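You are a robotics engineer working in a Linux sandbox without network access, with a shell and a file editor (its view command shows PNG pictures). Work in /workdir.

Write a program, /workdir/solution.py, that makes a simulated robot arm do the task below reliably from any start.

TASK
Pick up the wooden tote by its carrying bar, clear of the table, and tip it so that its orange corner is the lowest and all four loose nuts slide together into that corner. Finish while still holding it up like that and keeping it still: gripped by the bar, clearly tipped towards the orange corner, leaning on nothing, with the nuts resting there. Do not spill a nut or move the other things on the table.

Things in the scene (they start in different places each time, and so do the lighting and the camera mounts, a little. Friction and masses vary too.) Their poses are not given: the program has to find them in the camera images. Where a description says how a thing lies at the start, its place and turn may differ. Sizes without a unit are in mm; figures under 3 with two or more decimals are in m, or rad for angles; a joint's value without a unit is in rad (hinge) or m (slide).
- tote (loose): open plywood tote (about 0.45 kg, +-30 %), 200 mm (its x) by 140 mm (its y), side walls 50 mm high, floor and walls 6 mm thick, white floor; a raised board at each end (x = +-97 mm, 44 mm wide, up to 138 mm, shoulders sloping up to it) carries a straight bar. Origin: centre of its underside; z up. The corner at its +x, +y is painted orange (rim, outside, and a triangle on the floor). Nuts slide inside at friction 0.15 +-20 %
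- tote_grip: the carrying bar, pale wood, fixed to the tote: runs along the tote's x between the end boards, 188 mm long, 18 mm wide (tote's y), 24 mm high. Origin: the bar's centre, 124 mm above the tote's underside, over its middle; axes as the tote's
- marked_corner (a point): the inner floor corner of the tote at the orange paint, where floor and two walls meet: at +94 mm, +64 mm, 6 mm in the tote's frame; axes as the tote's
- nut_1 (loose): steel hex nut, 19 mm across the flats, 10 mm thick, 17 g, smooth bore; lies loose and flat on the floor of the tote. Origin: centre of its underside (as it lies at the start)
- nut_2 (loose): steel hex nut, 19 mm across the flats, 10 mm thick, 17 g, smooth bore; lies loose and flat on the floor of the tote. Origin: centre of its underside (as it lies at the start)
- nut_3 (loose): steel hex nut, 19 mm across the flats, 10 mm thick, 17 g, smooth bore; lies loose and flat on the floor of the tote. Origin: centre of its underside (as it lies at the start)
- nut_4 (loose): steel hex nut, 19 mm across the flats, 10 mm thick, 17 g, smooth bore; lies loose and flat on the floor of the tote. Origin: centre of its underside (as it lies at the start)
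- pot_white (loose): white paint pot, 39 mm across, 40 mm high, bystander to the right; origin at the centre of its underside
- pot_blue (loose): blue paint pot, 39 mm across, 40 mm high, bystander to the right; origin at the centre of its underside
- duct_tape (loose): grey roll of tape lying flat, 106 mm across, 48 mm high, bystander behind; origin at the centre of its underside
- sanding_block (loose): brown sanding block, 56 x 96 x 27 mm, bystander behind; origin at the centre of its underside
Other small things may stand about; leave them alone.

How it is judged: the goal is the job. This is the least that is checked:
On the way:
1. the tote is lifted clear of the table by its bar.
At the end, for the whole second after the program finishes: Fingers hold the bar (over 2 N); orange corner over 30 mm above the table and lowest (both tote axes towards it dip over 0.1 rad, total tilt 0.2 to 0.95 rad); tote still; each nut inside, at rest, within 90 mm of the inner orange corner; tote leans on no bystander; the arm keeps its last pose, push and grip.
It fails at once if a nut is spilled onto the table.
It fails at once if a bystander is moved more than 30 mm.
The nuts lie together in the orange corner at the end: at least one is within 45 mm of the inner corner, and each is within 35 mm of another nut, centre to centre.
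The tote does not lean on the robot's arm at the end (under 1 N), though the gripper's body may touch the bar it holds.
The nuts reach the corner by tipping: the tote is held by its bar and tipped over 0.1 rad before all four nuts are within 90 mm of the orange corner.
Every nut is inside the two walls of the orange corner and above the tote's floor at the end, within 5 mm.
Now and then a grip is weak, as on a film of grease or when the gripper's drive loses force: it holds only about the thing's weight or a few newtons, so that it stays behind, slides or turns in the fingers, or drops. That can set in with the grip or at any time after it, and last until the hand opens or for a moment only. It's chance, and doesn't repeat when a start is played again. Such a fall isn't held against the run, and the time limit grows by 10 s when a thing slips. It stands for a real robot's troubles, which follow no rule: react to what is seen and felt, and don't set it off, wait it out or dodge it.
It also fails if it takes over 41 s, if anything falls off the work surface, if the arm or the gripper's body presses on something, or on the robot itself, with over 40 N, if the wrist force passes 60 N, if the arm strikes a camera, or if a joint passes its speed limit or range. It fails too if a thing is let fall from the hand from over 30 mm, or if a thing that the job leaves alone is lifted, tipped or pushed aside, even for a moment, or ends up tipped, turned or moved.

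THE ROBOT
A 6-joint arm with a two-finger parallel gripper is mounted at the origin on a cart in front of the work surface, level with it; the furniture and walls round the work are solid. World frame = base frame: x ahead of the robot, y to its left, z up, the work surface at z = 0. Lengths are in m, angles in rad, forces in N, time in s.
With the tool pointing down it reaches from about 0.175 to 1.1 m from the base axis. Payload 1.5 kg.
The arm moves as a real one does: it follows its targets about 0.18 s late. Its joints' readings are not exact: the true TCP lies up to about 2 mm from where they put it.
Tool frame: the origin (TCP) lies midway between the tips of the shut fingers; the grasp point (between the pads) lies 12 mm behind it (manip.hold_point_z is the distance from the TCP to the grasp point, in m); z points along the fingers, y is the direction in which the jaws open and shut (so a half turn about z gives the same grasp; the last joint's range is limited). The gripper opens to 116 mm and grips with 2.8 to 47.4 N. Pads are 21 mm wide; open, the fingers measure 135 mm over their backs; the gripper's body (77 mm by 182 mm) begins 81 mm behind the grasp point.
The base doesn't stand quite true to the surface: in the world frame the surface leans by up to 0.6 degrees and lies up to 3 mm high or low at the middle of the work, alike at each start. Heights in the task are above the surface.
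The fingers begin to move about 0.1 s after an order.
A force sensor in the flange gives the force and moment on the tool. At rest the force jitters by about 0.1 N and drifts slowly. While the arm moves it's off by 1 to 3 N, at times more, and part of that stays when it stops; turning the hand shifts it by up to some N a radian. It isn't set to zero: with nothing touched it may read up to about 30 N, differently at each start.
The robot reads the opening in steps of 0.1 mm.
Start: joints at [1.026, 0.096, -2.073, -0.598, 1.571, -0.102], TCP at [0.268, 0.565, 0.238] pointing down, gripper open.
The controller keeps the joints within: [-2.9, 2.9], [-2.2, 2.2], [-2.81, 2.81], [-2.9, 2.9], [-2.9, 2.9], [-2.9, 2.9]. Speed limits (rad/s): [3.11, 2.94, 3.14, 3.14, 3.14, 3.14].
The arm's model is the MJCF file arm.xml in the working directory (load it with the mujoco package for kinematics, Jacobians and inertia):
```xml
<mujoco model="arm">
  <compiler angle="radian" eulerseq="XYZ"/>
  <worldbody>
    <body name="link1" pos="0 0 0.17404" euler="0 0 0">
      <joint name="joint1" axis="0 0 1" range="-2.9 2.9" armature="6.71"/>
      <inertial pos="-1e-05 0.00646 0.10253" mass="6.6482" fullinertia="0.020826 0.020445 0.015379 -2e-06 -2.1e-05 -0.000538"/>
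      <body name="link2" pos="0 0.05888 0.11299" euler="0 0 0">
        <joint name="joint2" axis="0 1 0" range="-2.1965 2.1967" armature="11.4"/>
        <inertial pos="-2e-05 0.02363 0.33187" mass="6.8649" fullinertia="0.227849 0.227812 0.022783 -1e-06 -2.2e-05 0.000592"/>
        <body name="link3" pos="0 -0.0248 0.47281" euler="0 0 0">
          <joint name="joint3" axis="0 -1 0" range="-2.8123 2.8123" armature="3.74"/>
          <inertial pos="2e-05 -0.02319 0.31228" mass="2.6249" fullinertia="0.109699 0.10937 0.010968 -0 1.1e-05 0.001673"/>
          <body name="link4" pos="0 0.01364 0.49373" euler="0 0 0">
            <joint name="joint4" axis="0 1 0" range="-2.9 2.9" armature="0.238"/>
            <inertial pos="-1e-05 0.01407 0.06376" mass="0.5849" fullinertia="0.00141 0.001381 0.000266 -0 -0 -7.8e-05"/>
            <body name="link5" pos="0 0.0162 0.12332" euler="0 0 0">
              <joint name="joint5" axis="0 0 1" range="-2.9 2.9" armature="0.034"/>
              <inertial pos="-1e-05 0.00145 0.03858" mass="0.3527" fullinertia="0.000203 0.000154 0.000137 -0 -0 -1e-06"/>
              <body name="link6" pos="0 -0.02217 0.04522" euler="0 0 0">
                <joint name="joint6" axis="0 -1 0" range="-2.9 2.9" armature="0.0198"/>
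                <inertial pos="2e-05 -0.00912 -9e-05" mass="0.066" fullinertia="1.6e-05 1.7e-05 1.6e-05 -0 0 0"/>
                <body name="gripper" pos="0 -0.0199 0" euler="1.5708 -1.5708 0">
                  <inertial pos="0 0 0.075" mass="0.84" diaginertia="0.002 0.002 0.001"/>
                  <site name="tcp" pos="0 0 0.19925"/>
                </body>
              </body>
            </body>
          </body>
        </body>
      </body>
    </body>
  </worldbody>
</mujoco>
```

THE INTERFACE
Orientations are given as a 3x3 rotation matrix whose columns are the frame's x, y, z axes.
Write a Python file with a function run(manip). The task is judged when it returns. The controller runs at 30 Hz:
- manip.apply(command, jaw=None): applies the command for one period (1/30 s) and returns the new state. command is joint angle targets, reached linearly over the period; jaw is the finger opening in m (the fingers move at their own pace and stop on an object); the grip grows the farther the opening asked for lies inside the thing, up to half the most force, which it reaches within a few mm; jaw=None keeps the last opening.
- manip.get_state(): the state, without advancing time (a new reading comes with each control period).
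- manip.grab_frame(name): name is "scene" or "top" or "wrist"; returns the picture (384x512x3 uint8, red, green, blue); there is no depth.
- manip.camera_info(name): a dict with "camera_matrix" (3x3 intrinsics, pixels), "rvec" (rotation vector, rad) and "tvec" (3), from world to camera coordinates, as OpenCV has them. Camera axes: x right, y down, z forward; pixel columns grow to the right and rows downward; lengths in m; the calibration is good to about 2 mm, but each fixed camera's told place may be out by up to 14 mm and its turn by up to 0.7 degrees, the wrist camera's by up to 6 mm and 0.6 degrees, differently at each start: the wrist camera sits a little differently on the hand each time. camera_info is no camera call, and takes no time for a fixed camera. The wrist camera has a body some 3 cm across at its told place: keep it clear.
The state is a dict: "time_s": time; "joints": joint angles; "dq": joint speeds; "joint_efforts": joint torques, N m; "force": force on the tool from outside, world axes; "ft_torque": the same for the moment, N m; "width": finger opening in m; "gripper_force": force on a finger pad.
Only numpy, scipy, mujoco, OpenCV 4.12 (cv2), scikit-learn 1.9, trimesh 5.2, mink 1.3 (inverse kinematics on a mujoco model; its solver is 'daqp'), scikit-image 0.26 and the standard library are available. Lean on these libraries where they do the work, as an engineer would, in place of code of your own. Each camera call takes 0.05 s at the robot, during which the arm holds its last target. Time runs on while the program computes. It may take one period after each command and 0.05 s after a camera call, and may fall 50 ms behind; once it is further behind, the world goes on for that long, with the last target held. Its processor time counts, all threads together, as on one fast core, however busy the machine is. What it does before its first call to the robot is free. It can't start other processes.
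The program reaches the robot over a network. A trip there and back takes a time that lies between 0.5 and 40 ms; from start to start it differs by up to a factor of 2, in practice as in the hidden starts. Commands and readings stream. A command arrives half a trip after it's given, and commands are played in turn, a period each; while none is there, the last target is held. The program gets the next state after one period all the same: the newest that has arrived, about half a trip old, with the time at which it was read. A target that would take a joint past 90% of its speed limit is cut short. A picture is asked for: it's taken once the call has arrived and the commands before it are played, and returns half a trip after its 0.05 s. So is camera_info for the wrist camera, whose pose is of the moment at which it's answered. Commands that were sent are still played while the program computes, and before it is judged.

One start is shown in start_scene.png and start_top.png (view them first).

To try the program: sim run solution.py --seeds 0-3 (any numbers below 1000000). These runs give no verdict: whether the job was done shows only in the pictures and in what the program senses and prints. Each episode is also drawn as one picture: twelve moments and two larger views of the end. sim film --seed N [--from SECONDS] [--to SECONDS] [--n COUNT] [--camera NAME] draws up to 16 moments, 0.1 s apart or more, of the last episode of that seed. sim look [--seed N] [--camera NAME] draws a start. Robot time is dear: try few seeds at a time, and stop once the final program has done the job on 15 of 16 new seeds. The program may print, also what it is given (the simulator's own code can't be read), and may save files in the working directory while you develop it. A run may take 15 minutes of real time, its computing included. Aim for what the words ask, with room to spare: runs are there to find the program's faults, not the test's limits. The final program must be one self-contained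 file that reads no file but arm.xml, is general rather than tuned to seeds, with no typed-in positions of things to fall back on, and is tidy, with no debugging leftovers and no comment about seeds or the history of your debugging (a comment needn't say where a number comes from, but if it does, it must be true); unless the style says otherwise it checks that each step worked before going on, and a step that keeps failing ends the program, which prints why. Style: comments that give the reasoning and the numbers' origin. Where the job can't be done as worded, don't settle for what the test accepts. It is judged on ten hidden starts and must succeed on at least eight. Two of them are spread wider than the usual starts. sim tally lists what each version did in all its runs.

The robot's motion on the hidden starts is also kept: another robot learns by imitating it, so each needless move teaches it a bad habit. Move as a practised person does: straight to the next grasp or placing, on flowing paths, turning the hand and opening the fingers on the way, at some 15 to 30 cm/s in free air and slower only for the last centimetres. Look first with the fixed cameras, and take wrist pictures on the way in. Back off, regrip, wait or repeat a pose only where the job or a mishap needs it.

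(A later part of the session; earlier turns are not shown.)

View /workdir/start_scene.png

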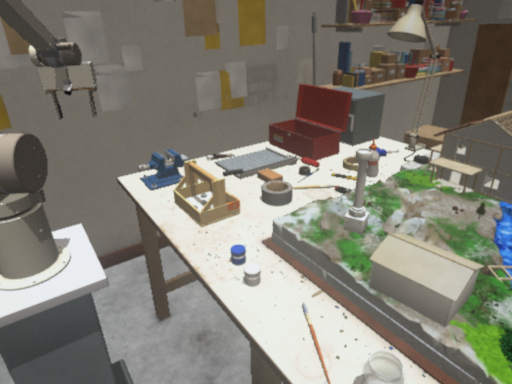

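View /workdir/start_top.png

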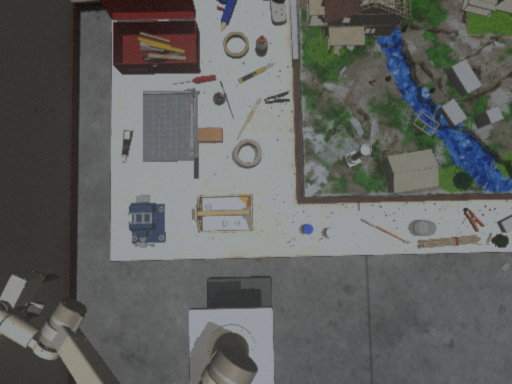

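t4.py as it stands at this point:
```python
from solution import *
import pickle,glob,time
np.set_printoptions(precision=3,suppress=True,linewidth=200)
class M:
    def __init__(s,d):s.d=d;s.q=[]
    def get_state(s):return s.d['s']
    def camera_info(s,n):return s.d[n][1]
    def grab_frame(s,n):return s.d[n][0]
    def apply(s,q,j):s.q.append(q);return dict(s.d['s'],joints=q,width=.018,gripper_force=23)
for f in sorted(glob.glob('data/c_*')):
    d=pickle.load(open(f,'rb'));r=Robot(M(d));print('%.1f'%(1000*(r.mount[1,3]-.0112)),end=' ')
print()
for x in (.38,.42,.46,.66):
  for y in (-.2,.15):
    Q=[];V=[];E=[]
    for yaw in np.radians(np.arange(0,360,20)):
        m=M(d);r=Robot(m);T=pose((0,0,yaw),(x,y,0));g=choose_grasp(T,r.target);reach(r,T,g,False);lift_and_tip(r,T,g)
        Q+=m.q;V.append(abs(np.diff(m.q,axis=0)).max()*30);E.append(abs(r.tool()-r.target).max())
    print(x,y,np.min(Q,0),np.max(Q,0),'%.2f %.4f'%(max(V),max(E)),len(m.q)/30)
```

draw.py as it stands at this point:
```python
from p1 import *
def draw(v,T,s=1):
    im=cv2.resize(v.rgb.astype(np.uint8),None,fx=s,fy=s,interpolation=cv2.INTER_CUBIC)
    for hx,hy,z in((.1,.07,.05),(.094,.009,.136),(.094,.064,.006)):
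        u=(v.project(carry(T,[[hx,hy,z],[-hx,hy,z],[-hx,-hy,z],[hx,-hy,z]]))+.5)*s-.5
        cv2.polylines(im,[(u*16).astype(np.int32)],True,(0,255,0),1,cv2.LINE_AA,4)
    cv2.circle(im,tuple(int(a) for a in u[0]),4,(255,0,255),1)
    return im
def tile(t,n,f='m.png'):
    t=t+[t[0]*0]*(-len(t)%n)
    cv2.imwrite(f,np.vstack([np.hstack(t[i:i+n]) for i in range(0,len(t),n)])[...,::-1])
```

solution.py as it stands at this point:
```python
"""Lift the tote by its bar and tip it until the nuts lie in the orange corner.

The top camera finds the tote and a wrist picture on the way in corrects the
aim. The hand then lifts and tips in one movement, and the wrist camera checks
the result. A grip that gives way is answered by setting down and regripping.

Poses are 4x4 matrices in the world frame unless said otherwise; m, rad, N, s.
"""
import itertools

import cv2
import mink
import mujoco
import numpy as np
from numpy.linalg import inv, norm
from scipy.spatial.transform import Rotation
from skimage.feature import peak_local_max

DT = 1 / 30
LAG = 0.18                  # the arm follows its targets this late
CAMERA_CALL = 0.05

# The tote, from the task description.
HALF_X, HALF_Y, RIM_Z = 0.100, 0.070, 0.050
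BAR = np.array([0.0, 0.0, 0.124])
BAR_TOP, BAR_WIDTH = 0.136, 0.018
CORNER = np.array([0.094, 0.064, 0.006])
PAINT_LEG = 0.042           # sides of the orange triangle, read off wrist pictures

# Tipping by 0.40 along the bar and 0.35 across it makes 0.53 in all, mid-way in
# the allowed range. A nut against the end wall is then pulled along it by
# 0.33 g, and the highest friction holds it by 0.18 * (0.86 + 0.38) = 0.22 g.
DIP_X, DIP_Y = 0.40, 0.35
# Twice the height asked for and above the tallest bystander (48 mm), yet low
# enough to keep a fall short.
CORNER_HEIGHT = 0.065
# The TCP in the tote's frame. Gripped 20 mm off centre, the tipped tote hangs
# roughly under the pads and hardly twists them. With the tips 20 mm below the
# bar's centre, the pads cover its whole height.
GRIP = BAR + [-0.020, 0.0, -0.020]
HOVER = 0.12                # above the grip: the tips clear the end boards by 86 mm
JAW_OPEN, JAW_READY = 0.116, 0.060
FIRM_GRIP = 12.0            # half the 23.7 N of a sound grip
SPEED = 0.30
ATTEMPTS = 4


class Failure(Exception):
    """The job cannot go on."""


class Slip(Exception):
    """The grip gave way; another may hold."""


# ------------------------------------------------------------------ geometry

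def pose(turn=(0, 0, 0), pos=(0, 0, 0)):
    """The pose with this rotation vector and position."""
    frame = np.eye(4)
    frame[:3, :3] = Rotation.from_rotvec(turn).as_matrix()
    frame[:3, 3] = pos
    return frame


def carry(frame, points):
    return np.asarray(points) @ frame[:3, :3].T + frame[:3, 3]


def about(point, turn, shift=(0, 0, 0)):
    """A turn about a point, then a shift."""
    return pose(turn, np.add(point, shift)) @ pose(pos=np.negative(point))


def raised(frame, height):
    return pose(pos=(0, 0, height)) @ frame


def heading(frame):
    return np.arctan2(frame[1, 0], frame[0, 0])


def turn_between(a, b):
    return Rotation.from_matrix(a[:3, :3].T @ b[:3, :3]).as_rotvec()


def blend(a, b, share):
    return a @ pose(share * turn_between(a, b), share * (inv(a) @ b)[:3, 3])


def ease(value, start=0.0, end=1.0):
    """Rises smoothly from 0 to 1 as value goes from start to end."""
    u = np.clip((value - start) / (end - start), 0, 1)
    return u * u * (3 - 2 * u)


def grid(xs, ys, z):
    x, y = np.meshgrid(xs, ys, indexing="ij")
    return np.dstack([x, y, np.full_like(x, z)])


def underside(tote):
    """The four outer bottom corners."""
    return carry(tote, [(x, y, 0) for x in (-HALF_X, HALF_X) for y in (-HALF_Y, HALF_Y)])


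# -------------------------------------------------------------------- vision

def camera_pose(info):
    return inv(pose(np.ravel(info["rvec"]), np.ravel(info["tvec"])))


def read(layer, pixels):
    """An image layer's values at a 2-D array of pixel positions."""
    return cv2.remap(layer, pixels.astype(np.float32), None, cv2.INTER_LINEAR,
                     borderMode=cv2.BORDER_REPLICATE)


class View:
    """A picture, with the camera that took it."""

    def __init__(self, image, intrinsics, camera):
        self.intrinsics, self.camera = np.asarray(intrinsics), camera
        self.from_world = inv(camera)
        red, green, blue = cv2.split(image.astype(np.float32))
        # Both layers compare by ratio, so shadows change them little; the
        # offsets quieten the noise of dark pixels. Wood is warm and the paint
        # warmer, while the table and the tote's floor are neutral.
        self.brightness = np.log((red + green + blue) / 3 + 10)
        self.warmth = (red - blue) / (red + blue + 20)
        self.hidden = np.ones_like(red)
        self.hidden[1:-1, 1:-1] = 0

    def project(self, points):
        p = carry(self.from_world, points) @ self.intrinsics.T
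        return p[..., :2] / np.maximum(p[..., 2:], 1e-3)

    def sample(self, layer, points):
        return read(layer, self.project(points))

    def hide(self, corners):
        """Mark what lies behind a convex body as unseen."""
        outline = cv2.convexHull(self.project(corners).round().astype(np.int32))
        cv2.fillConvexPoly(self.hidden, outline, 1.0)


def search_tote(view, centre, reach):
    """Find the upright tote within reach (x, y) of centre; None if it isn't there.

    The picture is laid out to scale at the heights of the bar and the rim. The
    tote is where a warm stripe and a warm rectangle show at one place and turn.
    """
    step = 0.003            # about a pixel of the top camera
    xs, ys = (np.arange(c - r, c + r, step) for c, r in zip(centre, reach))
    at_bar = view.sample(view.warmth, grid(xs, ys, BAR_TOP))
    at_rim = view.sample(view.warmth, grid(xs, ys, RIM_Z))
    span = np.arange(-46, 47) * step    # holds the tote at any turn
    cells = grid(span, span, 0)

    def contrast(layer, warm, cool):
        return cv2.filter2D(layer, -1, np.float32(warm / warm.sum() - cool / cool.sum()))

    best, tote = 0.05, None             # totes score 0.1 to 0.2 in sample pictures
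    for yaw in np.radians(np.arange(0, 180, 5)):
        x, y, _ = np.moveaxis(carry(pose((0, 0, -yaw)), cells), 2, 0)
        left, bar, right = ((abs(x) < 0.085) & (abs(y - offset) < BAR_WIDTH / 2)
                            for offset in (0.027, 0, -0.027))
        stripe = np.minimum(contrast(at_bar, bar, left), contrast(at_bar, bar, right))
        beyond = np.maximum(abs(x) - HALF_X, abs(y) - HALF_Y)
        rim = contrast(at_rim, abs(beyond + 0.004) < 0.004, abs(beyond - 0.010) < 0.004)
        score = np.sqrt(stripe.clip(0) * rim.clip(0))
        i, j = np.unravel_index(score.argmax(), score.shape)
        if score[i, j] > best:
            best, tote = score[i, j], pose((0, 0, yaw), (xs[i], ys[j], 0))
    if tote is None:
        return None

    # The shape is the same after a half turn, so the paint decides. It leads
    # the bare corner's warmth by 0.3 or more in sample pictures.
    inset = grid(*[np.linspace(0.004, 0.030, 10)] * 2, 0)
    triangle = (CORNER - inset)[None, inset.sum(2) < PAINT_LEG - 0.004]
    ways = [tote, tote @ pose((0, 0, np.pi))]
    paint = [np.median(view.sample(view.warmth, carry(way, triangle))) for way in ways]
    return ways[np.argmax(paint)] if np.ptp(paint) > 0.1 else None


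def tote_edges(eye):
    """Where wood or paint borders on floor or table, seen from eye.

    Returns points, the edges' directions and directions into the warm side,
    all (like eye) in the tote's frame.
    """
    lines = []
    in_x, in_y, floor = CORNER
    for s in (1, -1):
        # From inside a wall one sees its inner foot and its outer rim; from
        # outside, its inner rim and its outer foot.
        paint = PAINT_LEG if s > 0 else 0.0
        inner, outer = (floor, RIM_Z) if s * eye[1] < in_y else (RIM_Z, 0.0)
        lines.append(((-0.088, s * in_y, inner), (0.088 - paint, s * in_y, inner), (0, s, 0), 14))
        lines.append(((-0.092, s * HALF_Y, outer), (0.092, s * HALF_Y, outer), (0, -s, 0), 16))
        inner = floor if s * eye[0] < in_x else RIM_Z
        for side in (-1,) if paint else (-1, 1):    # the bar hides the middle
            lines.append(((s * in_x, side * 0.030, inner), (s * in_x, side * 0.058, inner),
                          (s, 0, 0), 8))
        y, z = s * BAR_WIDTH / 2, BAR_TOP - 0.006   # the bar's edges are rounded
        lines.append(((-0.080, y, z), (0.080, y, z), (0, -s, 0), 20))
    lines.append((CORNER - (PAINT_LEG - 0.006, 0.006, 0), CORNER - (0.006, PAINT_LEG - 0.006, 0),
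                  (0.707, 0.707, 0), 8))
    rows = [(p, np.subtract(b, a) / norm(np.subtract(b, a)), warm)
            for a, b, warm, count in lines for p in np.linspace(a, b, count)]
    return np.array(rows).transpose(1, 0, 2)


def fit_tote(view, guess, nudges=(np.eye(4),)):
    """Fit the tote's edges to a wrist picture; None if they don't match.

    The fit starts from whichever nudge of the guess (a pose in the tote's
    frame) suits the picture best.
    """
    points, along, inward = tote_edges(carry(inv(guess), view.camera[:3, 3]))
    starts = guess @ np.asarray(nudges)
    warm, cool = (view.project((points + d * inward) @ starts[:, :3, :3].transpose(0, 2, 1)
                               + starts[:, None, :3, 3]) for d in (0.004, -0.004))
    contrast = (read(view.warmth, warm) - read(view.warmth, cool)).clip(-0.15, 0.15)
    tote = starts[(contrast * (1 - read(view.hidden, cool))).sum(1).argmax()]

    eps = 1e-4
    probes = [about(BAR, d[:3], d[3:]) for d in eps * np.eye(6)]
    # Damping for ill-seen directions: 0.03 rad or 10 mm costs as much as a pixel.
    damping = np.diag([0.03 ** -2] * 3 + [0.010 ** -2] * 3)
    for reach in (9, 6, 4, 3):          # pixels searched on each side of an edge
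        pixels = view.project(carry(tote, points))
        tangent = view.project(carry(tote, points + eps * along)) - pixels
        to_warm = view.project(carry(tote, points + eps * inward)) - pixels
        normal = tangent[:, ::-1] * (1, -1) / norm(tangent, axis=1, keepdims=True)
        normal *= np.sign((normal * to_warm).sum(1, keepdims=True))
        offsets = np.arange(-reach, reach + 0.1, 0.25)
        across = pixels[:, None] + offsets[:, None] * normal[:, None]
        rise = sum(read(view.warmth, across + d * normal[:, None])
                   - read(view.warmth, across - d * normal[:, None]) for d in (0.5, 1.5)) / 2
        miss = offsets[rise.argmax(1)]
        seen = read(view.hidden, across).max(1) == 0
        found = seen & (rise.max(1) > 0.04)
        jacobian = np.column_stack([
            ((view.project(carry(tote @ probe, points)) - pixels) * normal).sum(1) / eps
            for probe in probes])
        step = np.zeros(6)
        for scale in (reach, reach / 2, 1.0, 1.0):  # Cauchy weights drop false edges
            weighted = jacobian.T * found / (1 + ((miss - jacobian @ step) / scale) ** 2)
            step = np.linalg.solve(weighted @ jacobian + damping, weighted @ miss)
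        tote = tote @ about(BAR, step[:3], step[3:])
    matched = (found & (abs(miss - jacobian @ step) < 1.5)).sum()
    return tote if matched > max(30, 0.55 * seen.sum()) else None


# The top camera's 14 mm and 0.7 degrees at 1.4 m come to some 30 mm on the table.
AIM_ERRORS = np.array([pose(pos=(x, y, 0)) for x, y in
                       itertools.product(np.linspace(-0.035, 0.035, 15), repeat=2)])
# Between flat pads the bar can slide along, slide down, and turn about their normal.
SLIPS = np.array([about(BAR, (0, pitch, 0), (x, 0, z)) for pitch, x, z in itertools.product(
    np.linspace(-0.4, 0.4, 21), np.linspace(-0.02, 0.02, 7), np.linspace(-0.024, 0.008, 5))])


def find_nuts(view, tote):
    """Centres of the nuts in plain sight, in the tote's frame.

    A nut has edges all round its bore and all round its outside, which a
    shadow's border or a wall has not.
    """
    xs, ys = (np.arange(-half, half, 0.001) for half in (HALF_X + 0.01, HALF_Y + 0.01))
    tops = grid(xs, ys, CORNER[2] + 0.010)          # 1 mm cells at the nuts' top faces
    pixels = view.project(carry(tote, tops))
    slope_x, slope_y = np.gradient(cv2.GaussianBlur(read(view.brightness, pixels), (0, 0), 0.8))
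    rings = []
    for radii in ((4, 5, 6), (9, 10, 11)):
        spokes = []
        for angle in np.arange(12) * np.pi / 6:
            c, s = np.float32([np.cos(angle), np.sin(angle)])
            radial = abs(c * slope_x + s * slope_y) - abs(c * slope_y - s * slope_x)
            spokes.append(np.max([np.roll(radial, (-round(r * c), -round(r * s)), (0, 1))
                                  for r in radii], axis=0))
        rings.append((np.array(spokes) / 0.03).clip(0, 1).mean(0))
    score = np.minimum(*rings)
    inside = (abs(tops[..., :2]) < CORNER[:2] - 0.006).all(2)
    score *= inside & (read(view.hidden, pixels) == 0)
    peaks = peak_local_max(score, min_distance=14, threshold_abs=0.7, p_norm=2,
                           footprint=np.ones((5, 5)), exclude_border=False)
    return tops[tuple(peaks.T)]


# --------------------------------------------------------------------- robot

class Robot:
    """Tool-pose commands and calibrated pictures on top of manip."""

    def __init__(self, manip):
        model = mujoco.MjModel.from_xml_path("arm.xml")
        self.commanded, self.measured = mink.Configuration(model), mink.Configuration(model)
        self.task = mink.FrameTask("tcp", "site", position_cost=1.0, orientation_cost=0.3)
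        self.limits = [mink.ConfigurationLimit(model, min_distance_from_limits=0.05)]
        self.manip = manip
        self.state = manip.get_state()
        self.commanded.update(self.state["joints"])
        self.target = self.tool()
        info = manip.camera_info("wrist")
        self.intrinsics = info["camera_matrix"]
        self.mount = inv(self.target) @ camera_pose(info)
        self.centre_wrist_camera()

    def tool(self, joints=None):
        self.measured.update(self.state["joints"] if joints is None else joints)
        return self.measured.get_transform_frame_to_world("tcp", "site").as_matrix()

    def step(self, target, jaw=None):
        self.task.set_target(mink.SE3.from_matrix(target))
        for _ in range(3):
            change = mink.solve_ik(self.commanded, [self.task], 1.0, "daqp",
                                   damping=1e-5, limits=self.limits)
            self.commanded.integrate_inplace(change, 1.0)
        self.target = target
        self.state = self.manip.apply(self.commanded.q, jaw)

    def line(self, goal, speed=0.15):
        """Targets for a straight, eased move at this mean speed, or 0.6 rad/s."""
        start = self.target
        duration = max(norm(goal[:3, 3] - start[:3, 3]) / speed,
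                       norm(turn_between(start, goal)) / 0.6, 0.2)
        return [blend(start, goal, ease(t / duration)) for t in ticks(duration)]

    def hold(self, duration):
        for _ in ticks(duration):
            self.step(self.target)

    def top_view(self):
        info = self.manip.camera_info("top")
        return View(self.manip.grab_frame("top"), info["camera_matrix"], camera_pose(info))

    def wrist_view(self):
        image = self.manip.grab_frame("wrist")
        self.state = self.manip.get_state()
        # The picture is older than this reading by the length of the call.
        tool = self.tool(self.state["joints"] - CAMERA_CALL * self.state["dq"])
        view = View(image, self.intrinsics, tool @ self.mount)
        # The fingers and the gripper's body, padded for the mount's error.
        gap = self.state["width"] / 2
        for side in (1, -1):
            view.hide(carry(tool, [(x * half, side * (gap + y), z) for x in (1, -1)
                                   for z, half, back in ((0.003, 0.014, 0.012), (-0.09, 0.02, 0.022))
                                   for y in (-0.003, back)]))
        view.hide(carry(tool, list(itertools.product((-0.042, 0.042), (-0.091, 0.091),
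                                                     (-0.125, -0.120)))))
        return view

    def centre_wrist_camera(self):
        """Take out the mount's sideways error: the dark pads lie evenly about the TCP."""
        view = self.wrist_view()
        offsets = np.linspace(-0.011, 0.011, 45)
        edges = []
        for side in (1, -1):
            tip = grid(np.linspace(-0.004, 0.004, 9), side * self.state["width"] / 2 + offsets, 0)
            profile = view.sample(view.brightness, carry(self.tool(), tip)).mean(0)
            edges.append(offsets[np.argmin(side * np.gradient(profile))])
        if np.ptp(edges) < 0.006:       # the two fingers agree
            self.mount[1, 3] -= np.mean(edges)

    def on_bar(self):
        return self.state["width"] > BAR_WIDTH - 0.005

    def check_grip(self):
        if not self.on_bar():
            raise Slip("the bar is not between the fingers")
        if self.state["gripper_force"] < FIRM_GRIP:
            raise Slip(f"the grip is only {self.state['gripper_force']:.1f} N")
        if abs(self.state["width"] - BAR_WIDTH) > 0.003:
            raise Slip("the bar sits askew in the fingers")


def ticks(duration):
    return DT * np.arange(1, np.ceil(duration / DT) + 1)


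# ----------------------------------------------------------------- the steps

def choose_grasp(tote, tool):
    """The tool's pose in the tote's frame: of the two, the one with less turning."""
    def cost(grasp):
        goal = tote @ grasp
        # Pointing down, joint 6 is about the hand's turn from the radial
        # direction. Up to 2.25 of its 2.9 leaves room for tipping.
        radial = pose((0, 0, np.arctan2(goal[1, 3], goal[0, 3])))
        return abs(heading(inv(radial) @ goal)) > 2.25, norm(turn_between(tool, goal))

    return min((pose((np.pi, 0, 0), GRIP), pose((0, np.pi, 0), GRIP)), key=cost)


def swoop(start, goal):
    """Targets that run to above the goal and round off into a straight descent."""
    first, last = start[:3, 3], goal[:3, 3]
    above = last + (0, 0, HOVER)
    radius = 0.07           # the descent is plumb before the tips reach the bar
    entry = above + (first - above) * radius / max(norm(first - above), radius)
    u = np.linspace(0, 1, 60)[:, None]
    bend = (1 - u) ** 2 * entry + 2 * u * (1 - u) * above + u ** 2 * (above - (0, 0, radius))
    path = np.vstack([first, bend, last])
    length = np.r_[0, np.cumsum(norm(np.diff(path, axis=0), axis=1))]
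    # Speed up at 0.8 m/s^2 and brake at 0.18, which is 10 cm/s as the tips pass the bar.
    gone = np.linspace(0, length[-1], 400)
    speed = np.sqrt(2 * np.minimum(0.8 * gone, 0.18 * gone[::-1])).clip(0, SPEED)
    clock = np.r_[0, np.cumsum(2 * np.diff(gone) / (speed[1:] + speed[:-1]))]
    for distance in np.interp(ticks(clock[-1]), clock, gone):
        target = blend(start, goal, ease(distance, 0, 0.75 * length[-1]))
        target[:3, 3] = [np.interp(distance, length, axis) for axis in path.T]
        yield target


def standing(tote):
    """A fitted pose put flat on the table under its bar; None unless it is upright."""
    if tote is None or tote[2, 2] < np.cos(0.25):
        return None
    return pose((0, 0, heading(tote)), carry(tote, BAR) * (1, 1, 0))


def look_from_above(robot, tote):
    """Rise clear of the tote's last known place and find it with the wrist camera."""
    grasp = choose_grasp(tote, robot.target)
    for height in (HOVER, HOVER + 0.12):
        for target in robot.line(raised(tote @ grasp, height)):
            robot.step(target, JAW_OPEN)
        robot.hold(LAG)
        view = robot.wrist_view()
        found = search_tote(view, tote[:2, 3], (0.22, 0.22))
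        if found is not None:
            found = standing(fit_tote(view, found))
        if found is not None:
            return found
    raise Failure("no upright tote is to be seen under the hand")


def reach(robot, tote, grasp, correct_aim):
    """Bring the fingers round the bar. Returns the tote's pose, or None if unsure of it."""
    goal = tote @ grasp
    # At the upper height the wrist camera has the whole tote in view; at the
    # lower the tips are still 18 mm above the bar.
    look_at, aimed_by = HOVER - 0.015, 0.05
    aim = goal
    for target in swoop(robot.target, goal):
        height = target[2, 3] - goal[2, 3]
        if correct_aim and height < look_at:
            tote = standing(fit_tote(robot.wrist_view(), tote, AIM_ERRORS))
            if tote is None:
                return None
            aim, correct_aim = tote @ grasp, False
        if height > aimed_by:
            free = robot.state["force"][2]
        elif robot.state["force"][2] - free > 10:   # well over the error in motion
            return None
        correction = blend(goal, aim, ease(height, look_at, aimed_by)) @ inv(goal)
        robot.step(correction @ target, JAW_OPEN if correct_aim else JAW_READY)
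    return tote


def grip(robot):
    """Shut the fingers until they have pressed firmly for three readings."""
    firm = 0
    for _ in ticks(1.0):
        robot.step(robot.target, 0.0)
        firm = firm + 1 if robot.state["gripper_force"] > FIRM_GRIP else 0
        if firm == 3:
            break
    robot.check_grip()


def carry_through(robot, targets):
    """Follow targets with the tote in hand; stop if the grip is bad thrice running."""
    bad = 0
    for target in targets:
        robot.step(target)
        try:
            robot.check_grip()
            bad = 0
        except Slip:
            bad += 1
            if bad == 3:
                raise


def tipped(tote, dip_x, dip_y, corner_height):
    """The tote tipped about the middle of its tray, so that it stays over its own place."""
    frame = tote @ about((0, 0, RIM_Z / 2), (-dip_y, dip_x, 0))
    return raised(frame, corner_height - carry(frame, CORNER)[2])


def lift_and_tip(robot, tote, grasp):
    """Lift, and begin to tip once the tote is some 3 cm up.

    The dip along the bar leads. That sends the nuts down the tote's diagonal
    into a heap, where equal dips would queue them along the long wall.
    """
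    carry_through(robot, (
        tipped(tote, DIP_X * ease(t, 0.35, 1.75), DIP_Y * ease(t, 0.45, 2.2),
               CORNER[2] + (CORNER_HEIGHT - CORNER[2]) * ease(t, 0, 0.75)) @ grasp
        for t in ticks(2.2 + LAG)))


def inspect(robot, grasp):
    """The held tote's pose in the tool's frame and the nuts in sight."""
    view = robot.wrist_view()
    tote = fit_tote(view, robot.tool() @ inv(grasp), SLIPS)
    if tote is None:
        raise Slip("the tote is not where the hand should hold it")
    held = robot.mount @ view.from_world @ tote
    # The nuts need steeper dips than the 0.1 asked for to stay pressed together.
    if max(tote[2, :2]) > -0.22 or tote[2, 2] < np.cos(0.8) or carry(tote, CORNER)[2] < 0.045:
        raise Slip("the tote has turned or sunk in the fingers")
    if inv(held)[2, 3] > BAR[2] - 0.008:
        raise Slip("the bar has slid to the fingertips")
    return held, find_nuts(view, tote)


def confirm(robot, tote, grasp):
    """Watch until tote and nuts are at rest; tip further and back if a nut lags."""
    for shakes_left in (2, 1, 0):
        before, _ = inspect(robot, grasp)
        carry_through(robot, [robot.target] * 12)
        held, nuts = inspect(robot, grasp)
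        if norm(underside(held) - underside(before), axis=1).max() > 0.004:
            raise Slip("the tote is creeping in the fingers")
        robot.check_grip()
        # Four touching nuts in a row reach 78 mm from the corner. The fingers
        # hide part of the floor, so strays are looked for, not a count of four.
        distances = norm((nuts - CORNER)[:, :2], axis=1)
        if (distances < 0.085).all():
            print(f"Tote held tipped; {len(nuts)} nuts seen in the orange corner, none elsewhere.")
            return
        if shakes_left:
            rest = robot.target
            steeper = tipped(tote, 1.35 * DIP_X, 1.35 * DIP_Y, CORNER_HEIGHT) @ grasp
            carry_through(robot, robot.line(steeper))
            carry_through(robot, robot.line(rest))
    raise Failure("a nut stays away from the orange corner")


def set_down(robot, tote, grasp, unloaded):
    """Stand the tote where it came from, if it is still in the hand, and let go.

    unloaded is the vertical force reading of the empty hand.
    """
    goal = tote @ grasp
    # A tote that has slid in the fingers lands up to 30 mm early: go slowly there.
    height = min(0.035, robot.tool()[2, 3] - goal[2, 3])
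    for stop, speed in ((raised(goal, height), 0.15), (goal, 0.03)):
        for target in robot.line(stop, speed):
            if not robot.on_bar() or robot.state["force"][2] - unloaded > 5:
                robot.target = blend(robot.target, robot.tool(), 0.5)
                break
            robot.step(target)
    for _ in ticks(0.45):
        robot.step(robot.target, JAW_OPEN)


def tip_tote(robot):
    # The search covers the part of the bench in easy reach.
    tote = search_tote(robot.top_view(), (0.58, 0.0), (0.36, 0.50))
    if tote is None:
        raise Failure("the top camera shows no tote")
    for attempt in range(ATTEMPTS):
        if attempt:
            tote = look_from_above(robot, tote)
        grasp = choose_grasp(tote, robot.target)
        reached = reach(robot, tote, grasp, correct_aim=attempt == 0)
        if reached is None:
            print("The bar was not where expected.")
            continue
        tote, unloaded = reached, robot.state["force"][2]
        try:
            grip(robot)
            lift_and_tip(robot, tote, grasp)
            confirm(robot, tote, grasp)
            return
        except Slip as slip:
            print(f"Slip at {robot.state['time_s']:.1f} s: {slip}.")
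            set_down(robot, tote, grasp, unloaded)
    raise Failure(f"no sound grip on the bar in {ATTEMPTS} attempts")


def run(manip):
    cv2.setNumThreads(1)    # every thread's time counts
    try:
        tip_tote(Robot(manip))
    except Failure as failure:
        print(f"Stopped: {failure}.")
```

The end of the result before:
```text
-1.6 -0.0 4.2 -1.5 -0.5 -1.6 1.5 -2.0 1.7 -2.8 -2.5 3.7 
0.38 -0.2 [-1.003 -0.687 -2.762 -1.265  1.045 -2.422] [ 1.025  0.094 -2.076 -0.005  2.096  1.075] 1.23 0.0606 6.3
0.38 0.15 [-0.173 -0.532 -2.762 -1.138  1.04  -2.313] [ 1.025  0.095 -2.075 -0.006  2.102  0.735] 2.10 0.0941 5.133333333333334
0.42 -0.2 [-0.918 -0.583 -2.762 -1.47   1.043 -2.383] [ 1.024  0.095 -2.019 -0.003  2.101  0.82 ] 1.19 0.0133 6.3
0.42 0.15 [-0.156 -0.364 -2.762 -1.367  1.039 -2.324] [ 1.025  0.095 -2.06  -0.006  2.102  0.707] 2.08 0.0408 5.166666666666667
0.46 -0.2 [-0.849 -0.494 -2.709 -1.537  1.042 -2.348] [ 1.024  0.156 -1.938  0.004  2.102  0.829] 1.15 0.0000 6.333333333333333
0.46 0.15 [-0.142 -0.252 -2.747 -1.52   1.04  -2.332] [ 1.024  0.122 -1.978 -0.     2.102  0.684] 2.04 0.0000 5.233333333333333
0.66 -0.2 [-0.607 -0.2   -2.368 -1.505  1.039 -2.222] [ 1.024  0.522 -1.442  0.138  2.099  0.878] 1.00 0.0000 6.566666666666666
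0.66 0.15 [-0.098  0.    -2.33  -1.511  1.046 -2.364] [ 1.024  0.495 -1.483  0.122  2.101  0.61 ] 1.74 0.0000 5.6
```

```bash
cd /workdir; python - <<'E'
s=open('solution.py').read()
def rep(a,b):
    global s
    assert s.count(a)==1,a
    s=s.replace(a,b)
rep('''    def step(self, target, jaw=None):
        self.task.set_target(mink.SE3.from_matrix(target))
        for _ in range(3):
            change = mink.solve_ik(self.commanded, [self.task], 1.0, "daqp",
                                   damping=1e-5, limits=self.limits)
            self.commanded.integrate_inplace(change, 1.0)
        self.target = target
        self.state = self.manip.apply(self.commanded.q, jaw)
''','''    def solve(self, target, rounds=3):
        """Joint angles for a tool pose, starting from those last commanded."""
        self.arm.update(self.command)
        self.task.set_target(mink.SE3.from_matrix(target))
        for _ in range(rounds):
            change = mink.solve_ik(self.arm, [self.task], 1.0, "daqp",
                                   damping=1e-5, limits=self.limits)
            self.arm.integrate_inplace(change, 1.0)
        return self.arm.q

    def step(self, target, jaw=None):
        self.target, self.command = target, self.solve(target)
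        self.state = self.manip.apply(self.command, jaw)
''')
rep("self.commanded, self.measured = mink.Configuration(model), mink.Configuration(model)","self.arm = mink.Configuration(model)")
rep('self.commanded.update(self.state["joints"])','self.command = self.state["joints"]')
s=s.replace('self.measured.','self.arm.')
rep('''def lift_and_tip(robot, tote, grasp):
    """Lift, and begin to tip once the tote is some 3 cm up.
''','''def elbow_room(robot, goal):
    """The least shift of a tool pose that keeps the elbow 0.16 rad inside its range.

    Only a near tote tipped towards the base needs any. It goes up as well as
    ahead, to stay well above what stands behind it.
    """
    for distance in np.arange(0, 0.25, 0.02):
        shift = distance * np.array([0.8, 0.0, 0.6])
        if robot.solve(pose(pos=shift) @ goal, rounds=6)[2] > -2.65:
            return shift
    raise Failure("the tote is too near the base to be tipped")


def lift_and_tip(robot, tote, grasp):
    """Lift, and begin to tip once the tote is some 3 cm up.
''')
rep('''    carry_through(robot, (
        tipped(tote, DIP_X * ease(t, 0.35, 1.75), DIP_Y * ease(t, 0.45, 2.2),
               CORNER[2]''','''    shift = elbow_room(robot, tipped(tote, DIP_X, DIP_Y, CORNER_HEIGHT) @ grasp)
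    carry_through(robot, (
        pose(pos=shift * ease(t, 0.6, 2.0))
        @ tipped(tote, DIP_X * ease(t, 0.35, 1.75), DIP_Y * ease(t, 0.45, 2.2),
                 CORNER[2]''')
rep('''            steeper = tipped(tote, 1.35 * DIP_X, 1.35 * DIP_Y, CORNER_HEIGHT) @ grasp
            carry_through(robot, robot.line(steeper))
''','''            steeper = rest @ inv(grasp) @ about(CORNER, (-0.13, 0.13, 0)) @ grasp
            carry_through(robot, robot.line(pose(pos=elbow_room(robot, steeper)) @ steeper))
''')
s=s.replace("confirm(robot, tote, grasp)","confirm(robot, grasp)")
open('solution.py','w').write(s)
E
python t4.py
cat > t5.py <<'E'
from draw import draw,tile
from solution import *
import pickle,glob,time
cv2.setNumThreads(1)
np.set_printoptions(precision=4,suppress=True,linewidth=200)
t=[]
for f in sorted(glob.glob('data/d_*')):
    d=pickle.load(open(f,'rb'))
    for k in (1,3,4,6):
        im,K,C=d['P'][k];tool=C@inv(d['eye'])
        class M:
            grab_frame=lambda s,n:im
            get_state=lambda s:dict(joints=0,dq=0,width=.07 if k==1 else .018)
        r=Robot.__new__(Robot);r.manip=M();r.intrinsics=K;r.mount=d['eye'];r.tool=lambda q=None:tool
        t0=time.process_time();v=r.wrist_view()
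        g=d['T'] if k==1 else tool@inv(d['G'])
        T=fit_tote(v,g,AIM_ERRORS if k==1 else SLIPS);t1=time.process_time()
        n=find_nuts(v,T);t2=time.process_time()
        e=[]
        for _ in range(20):
            u=np.random.uniform(-1,1,3)
            T2=fit_tote(v,g@pose((0,0,.07*u[0]),(.03*u[1],.03*u[2],0)),AIM_ERRORS) if k==1 else fit_tote(v,g@about(BAR,(0,.35*u[0],0),(.015*u[1],0,.01+.01*u[2])),SLIPS)
            e.append(-1 if T2 is None else round(1000*abs(underside(T2)-underside(T)).max()))
        print(turn_between(g,T),carry(inv(g)@T,BAR)-BAR,len(n),'%.3f %.3f'%(t1-t0,t2-t1),e)
        v.rgb=im*(1-.4*v.hidden[...,None])+np.array([0,0,60])*v.hidden[...,None];o=draw(v,T,2)
        for u in v.project(carry(T,n)):cv2.circle(o,tuple(int(2*a+1) for a in u),4,(255,0,0),-1)
        t.append(o[40:680,250:700])
tile(t,4)
E
python t5.py
```

View /workdir/m.png

```text
-1.6 -0.0 4.2 -1.5 -0.5 -1.6 1.5 -2.0 1.7 -2.8 -2.5 3.7 
0.38 -0.2 [-0.995 -0.687 -2.678 -1.24   1.045 -2.422] [ 1.025  0.094 -2.076 -0.005  2.096  1.075] 1.23 0.0000 6.3
0.38 0.15 [-0.173 -0.47  -2.686 -1.193  1.04  -2.313] [ 1.025  0.095 -2.075 -0.006  2.102  0.735] 2.10 0.0000 5.133333333333334
0.42 -0.2 [-0.918 -0.583 -2.651 -1.342  1.043 -2.383] [ 1.024  0.095 -2.019 -0.003  2.101  0.82 ] 1.19 0.0000 6.3
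0.42 0.15 [-0.156 -0.34  -2.64  -1.295  1.039 -2.324] [ 1.025  0.095 -2.06  -0.006  2.102  0.707] 2.08 0.0000 5.166666666666667
0.46 -0.2 [-0.849 -0.494 -2.634 -1.444  1.042 -2.348] [ 1.024  0.156 -1.938  0.004  2.102  0.829] 1.15 0.0000 6.333333333333333
0.46 0.15 [-0.142 -0.252 -2.632 -1.398  1.04  -2.332] [ 1.024  0.122 -1.978 -0.     2.102  0.684] 2.04 0.0000 5.233333333333333
0.66 -0.2 [-0.607 -0.2   -2.368 -1.505  1.039 -2.222] [ 1.024  0.522 -1.442  0.138  2.099  0.878] 1.00 0.0000 6.566666666666666
0.66 0.15 [-0.098  0.    -2.33  -1.511  1.046 -2.364] [ 1.024  0.495 -1.483  0.122  2.101  0.61 ] 1.74 0.0000 5.6
[0.0075 0.0392 0.0056] [0.0039 0.0007 0.002 ] 4 0.010 0.009 [0, 3, 4, 4, 3, 0, 0, 3, 3, 0, 0, 3, 3, 5, 0, 0, 4, 0, 0, 4]
[ 0.0111 -0.01    0.0042] [-0.0001  0.0013  0.0024] 4 0.014 0.006 [1, 1, 1, 1, 1, 1, 1, 1, 1, 1, 2, 1, 1, 1, 1, 1, 1, 0, 1, 1]
[ 0.0109 -0.0135  0.0037] [-0.0006  0.0013  0.0025] 4 0.013 0.006 [0, 0, 0, 0, 0, 1, 0, 1, 0, 1, 0, 1, 0, 1, 0, 1, 1, 0, 1, 0]
[ 0.0109 -0.0167 -0.0002] [-0.001   0.0013  0.0031] 0 0.014 0.006 [1, 0, 1, 1, 0, 0, 1, 1, 1, 1, 1, 0, 1, 0, 0, 1, 0, 1, 1, 1]
[-0.0015 -0.0352  0.0131] [-0.0025 -0.0001  0.0062] 4 0.008 0.006 [3, 3, 1, 1, 1, 1, 3, 1, 0, 0, 3, 3, 1, 0, 1, 0, 0, 0, 0, 3]
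[ 0.0022 -0.0117  0.0053] [0.0006 0.0005 0.0047] 2 0.012 0.006 [0, 1, 0, 0, 0, 0, 0, 0, 0, 0, 1, 0, 0, 0, 0, 1, 0, 0, 0, 0]
[ 0.0011 -0.018   0.007 ] [-0.0006  0.0006  0.0051] 2 0.012 0.006 [0, 1, 1, 1, 0, 0, 1, 1, 1, 1, 0, 0, 1, 1, 0, 1, 0, 0, 1, 0]
[ 0.0031 -0.0108  0.0027] [0.0005 0.0005 0.0053] 0 0.012 0.006 [0, 0, 0, 0, 0, 0, 0, 0, 0, 0, 1, 0, 0, 0, 0, 0, 0, 0, 0, 0]
[-0.0038  0.0127 -0.0077] [ 0.0056  0.0011 -0.002 ] 4 0.007 0.006 [1, 1, 1, 0, 1, 1, 1, 1, 1, 1, 0, 1, 1, 1, 1, 1, 1, 1, 1, 1]
[-0.0013  0.0063  0.0028] [ 0.0064 -0.0003 -0.0026] 2 0.012 0.006 [0, 0, 0, 0, 0, 0, 0, 0, 0, 0, 0, 0, 0, 0, 0, 0, 0, 0, 7, 0]
[-0.0003  0.0053  0.0034] [ 0.0062 -0.0004 -0.0028] 2 0.012 0.006 [0, 0, 0, 0, 0, 0, 0, 0, 0, 0, 0, 0, 0, 0, 0, 0, 0, 0, 0, 0]
[0.0086 0.0097 0.0096] [ 0.0066 -0.0003 -0.0022] 4 0.012 0.006 [0, 0, 0, 0, 0, 7, 0, 0, 0, 0, 0, 0, 0, 0, 0, 0, 0, 0, 0, 0]
```

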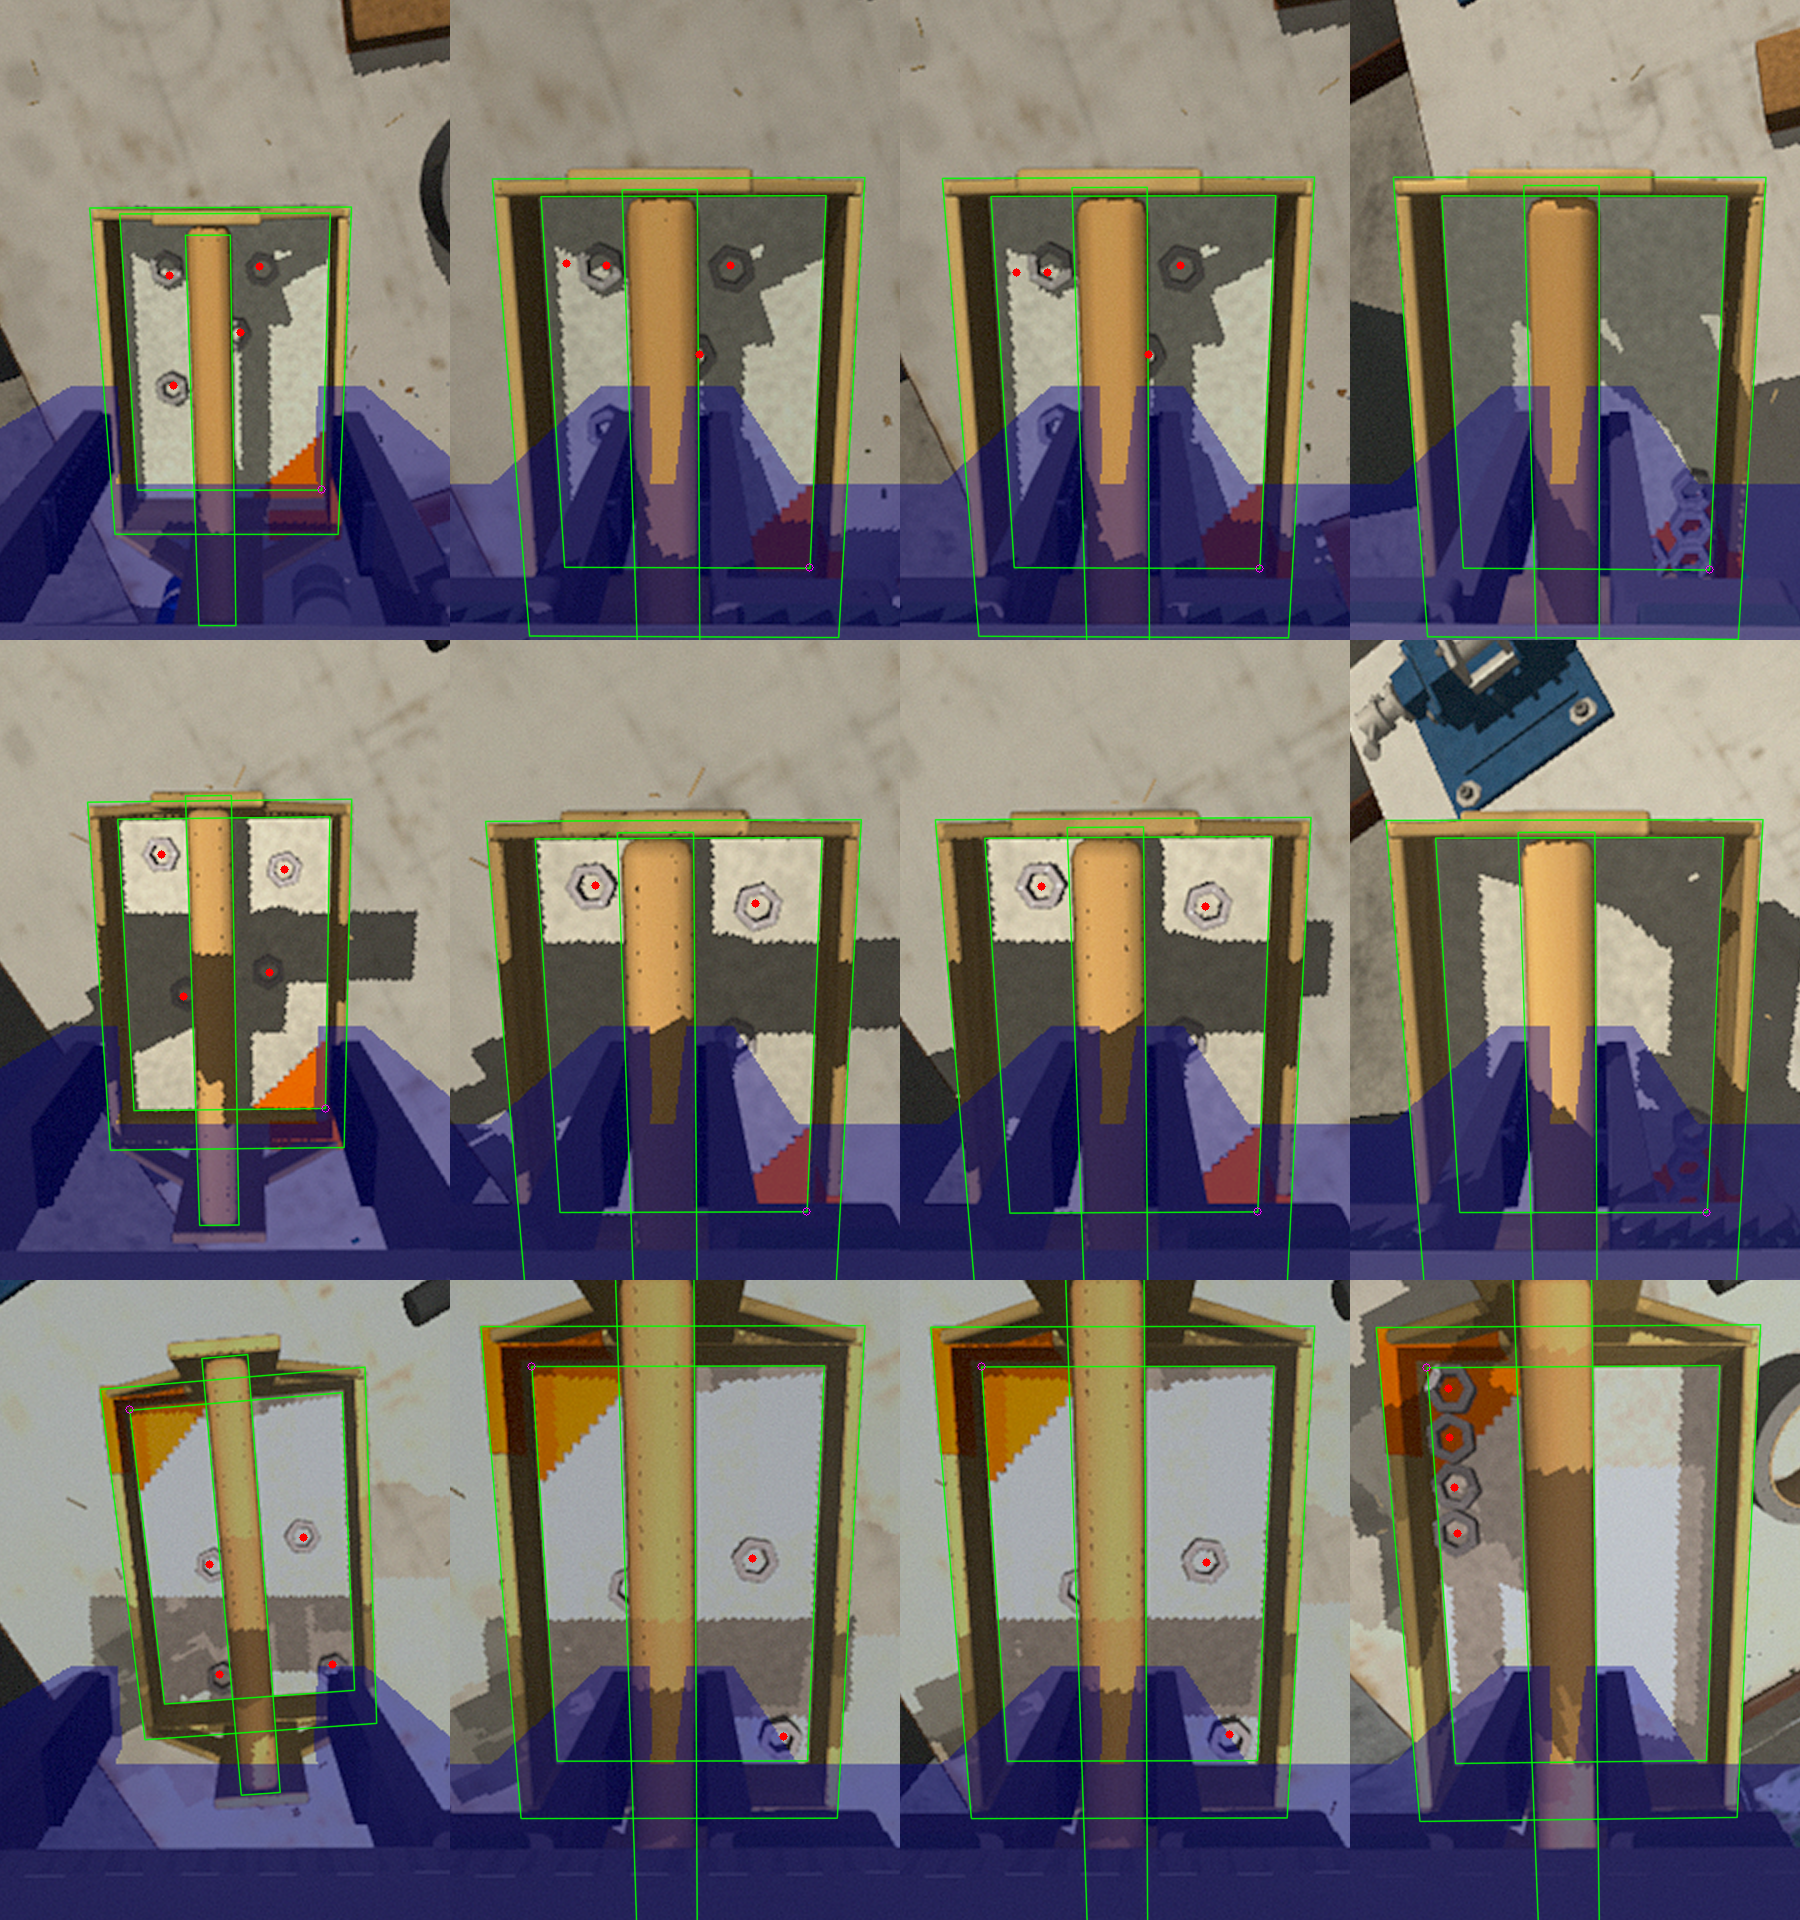

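```bash
cd /workdir; cat > ed.py <<'E'
def rep(a,b):
    s=open('solution.py').read()
    assert s.count(a)==1,a
    open('solution.py','w').write(s.replace(a,b))
E
python - <<'E'
from ed import rep
rep("PAINT_LEG = 0.042","PAINT_LEG = 0.048")
rep("PAINT_LEG - 0.004]","PAINT_LEG - 0.010]")
rep("((0.003, 0.014, 0.012), (-0.09, 0.02, 0.022))","((0.002, 0.012, 0.009), (-0.09, 0.015, 0.013))")
rep("(-0.042, 0.042)","(-0.036, 0.036)")
rep("(9, 6, 4, 3):       ","(9, 6, 4, 3, 3):    ")
rep('''def inspect(robot, grasp):
    """The held tote's pose in the tool's frame and the nuts in sight."""''','''def inspect(robot, expected, nudges=NO_NUDGE):
    """The held tote's pose (like expected, in the tool's frame) and the nuts in sight."""''')
rep("robot.tool() @ inv(grasp), SLIPS)","robot.tool() @ expected, nudges)")
rep("before, _ = inspect(robot, grasp)","before, _ = inspect(robot, inv(grasp), SLIPS)")
rep("held, nuts = inspect(robot, grasp)","held, nuts = inspect(robot, before)")
s=open('solution.py').read()
i=s.index("# The top camera's 14 mm");j=s.index("def find_nuts")
blk=s[i:j];rep(blk,'')
rep("def fit_tote(view, guess, nudges=(np.eye(4),)):","NO_NUDGE = np.eye(4)[None]\n"+blk+"def fit_tote(view, guess, nudges=NO_NUDGE):")
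rep("np.asarray(nudges)","nudges")
rep('''"""Centres of the nuts in plain sight, in the tote's frame.

    A nut has edges all round its bore and all round its outside, which a
    shadow's border or a wall has not.''','''"""Centres of the nuts in plain sight in the tipped tote, in its frame.

    A nut has edges all round its bore and all round its outside. So may a fleck
    of light, so only places where a nut can rest on the slope are searched:
    along the two low walls and in the heap.''')
rep('''    score *= inside & (read''','''    to_walls = (CORNER - tops)[..., :2]
    can_rest = (to_walls.min(2) < 0.016) | (norm(to_walls, axis=2) < 0.06)
    score *= inside & can_rest & (read''')
E
cat > wrap.txt <<'E'

import pickle as _p, time as _t
_run=run;_fit=fit_tote;_nuts=find_nuts;_LOG=dict(L=[],F=[])
class _M:
    def __init__(s,m):s.m=m
    def __getattr__(s,n):return getattr(s.m,n)
    def apply(s,q,j=None):
        r=s.m.apply(q,j);_LOG['L'].append(dict(r,cmd=q,jaw=j));return r
    def grab_frame(s,n):
        _LOG['im']=s.m.grab_frame(n);return _LOG['im']
def fit_tote(v,g,n=NO_NUDGE):
    T=_fit(v,g,n);_LOG['F'].append(dict(im=_LOG['im'],K=v.intrinsics,C=v.camera,hid=v.hidden>0,g=g,T=T,n=len(n)))
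    if T is None: print('fit none')
    else: print('fit',turn_between(g,T).round(3),((carry(inv(g)@T,BAR)-BAR)*1000).round(1),'dips',T[2,:2].round(2),'cz %.3f'%carry(T,CORNER)[2])
    return T
def find_nuts(v,T):
    n=_nuts(v,T);print('  nuts',(norm((n-CORNER)[:,:2],axis=1)*1000).round());return n
def run(m):
    try:_run(_M(m))
    finally:
        f='data/r_%d.pkl'%(_t.time()*1000);print(f);_p.dump(_LOG,open(f,'wb'))
E
cat solution.py wrap.txt > logged.py; sim run logged.py --seeds 5-10
```

```text
seed 5: ran (9.01 s, 0.31 s of it while the program computed)
  peaks (forces smoothed over 0.04 s; joint_speed as a share of its limit): {'wrist_N': 6.91, 'joint_speed': 0.2}
  printed:
    fit [-0.013  0.008 -0.008] [8.5 2.  4.1] dips [-0.01 -0.01] cz 0.008
    fit [ 0.008 -0.007  0.   ] [0.4 0.1 1.3] dips [-0.38 -0.33] cz 0.065
      nuts [34. 15. 32.]
    fit [-0.     0.001 -0.   ] [ 0.2  0.  -0.1] dips [-0.38 -0.33] cz 0.065
      nuts [35. 14. 32.]
    Tote held tipped; 3 nuts seen in the orange corner, none elsewhere.
    data/r_1799188307035.pkl
seed 6: ran (8.96 s, 0.3 s of it while the program computed)
  peaks (forces smoothed over 0.04 s; joint_speed as a share of its limit): {'wrist_N': 6.21, 'joint_speed': 0.19}
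  printed:
    fit [ 0.006 -0.009  0.01 ] [-4.2  3.   9.4] dips [0.01 0.01] cz 0.017
    fit [ 0.004 -0.009  0.007] [-0.3  0.5  2.8] dips [-0.38 -0.33] cz 0.068
      nuts [30.]
    fit [ 0.001 -0.006 -0.   ] [-0.6 -0.1 -0.1] dips [-0.37 -0.33] cz 0.068
      nuts [30.]
    Tote held tipped; 1 nuts seen in the orange corner, none elsewhere.
    data/r_1799188309086.pkl
seed 7: ran (8.76 s, 0.31 s of it while the program computed)
  peaks (forces smoothed over 0.04 s; joint_speed as a share of its limit): {'wrist_N': 5.4, 'joint_speed': 0.28}
  printed:
    fit [0.007 0.006 0.038] [6.7 2.  4.7] dips [-0.01  0.01] cz 0.011
    fit [ 0.013 -0.022  0.005] [-4.9  0.3  5.2] dips [-0.36 -0.32] cz 0.072
      nuts [31. 43.]
    fit [ 0.    -0.003  0.   ] [-0.2 -0.   0.2] dips [-0.36 -0.32] cz 0.073
      nuts [31. 42.]
    Tote held tipped; 2 nuts seen in the orange corner, none elsewhere.
    data/r_1799188306991.pkl
seed 8: ran (10.97 s, 0.29 s of it while the program computed)
  peaks (forces smoothed over 0.04 s; joint_speed as a share of its limit): {'wrist_N': 5.71, 'joint_speed': 0.25}
  printed:
    fit [-0.01   0.028  0.057] [5.6 0.2 4.6] dips [-0.03 -0.01] cz 0.007
    fit [0.004 0.021 0.001] [ 4.  -0.1  4.1] dips [-0.4  -0.33] cz 0.066
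      nuts [ 35.  15.  32. 158.]
    fit [0.    0.001 0.   ] [ 0.3 -0.  -0.1] dips [-0.4  -0.33] cz 0.066
      nuts [ 33.  15.  32. 157.]
    fit [-0.013  0.029  0.005] [6.2 2.5 8. ] dips [-0.44 -0.36] cz 0.061
      nuts [ 33.  14.  31. 146.]
    fit [-0.002  0.006  0.   ] [1.4 0.2 0.2] dips [-0.4  -0.33] cz 0.066
      nuts [ 35.  15.  32. 160.]
    fit [-0.013  0.025  0.004] [6.1 2.  8. ] dips [-0.44 -0.36] cz 0.063
      nuts [ 34.  31.  16. 153. 121.]
    fit [-0.002  0.004 -0.001] [0.8 0.1 0.2] dips [-0.39 -0.33] cz 0.067
      nuts [ 35.  32.  15. 159.]
    Stopped: a nut stays away from the orange corner.
    data/r_1799188312980.pkl
seed 9: ran (9.12 s, 0.29 s of it while the program computed)
  peaks (forces smoothed over 0.04 s; joint_speed as a share of its limit): {'wrist_N': 7.09, 'joint_speed': 0.34}
  printed:
    fit [-0.004  0.011  0.029] [-3.6 13.2  5. ] dips [-0.01 -0.  ] cz 0.010
    fit [0.01  0.003 0.006] [ 4.3 -0.   5.6] dips [-0.39 -0.32] cz 0.069
      nuts [35. 14. 39. 36.]
    fit [ 0.    -0.001 -0.   ] [-0.2 -0.1  0.2] dips [-0.39 -0.32] cz 0.069
      nuts [38. 35. 14. 37.]
    Tote held tipped; 4 nuts seen in the orange corner, none elsewhere.
    data/r_1799188318507.pkl
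seed 10: ran (8.86 s, 0.31 s of it while the program computed)
  peaks (forces smoothed over 0.04 s; joint_speed as a share of its limit): {'wrist_N': 5.98, 'joint_speed': 0.22}
  printed:
    fit [ 0.008 -0.001 -0.011] [9.8 7.2 1.3] dips [0.   0.01] cz 0.008
    fit [ 0.006 -0.01   0.007] [-2.3  0.6  0.4] dips [-0.37 -0.33] cz 0.066
      nuts [33.]
    fit [-0.001 -0.    -0.   ] [-0.   0.  -0.1] dips [-0.37 -0.33] cz 0.066
      nuts [33.]
    Tote held tipped; 1 nuts seen in the orange corner, none elsewhere.
    data/r_1799188317844.pkl
seed 5 drawn, picture: /workdir/pics/film_21_5.png
seed 6 drawn, picture: /workdir/pics/film_21_6.png
seed 7 drawn, picture: /workdir/pics/film_21_7.png
seed 8 drawn, picture: /workdir/pics/film_21_8.png
seed 9 drawn, picture: /workdir/pics/film_21_9.png
seed 10 drawn, picture: /workdir/pics/film_21_10.png
6 run
```

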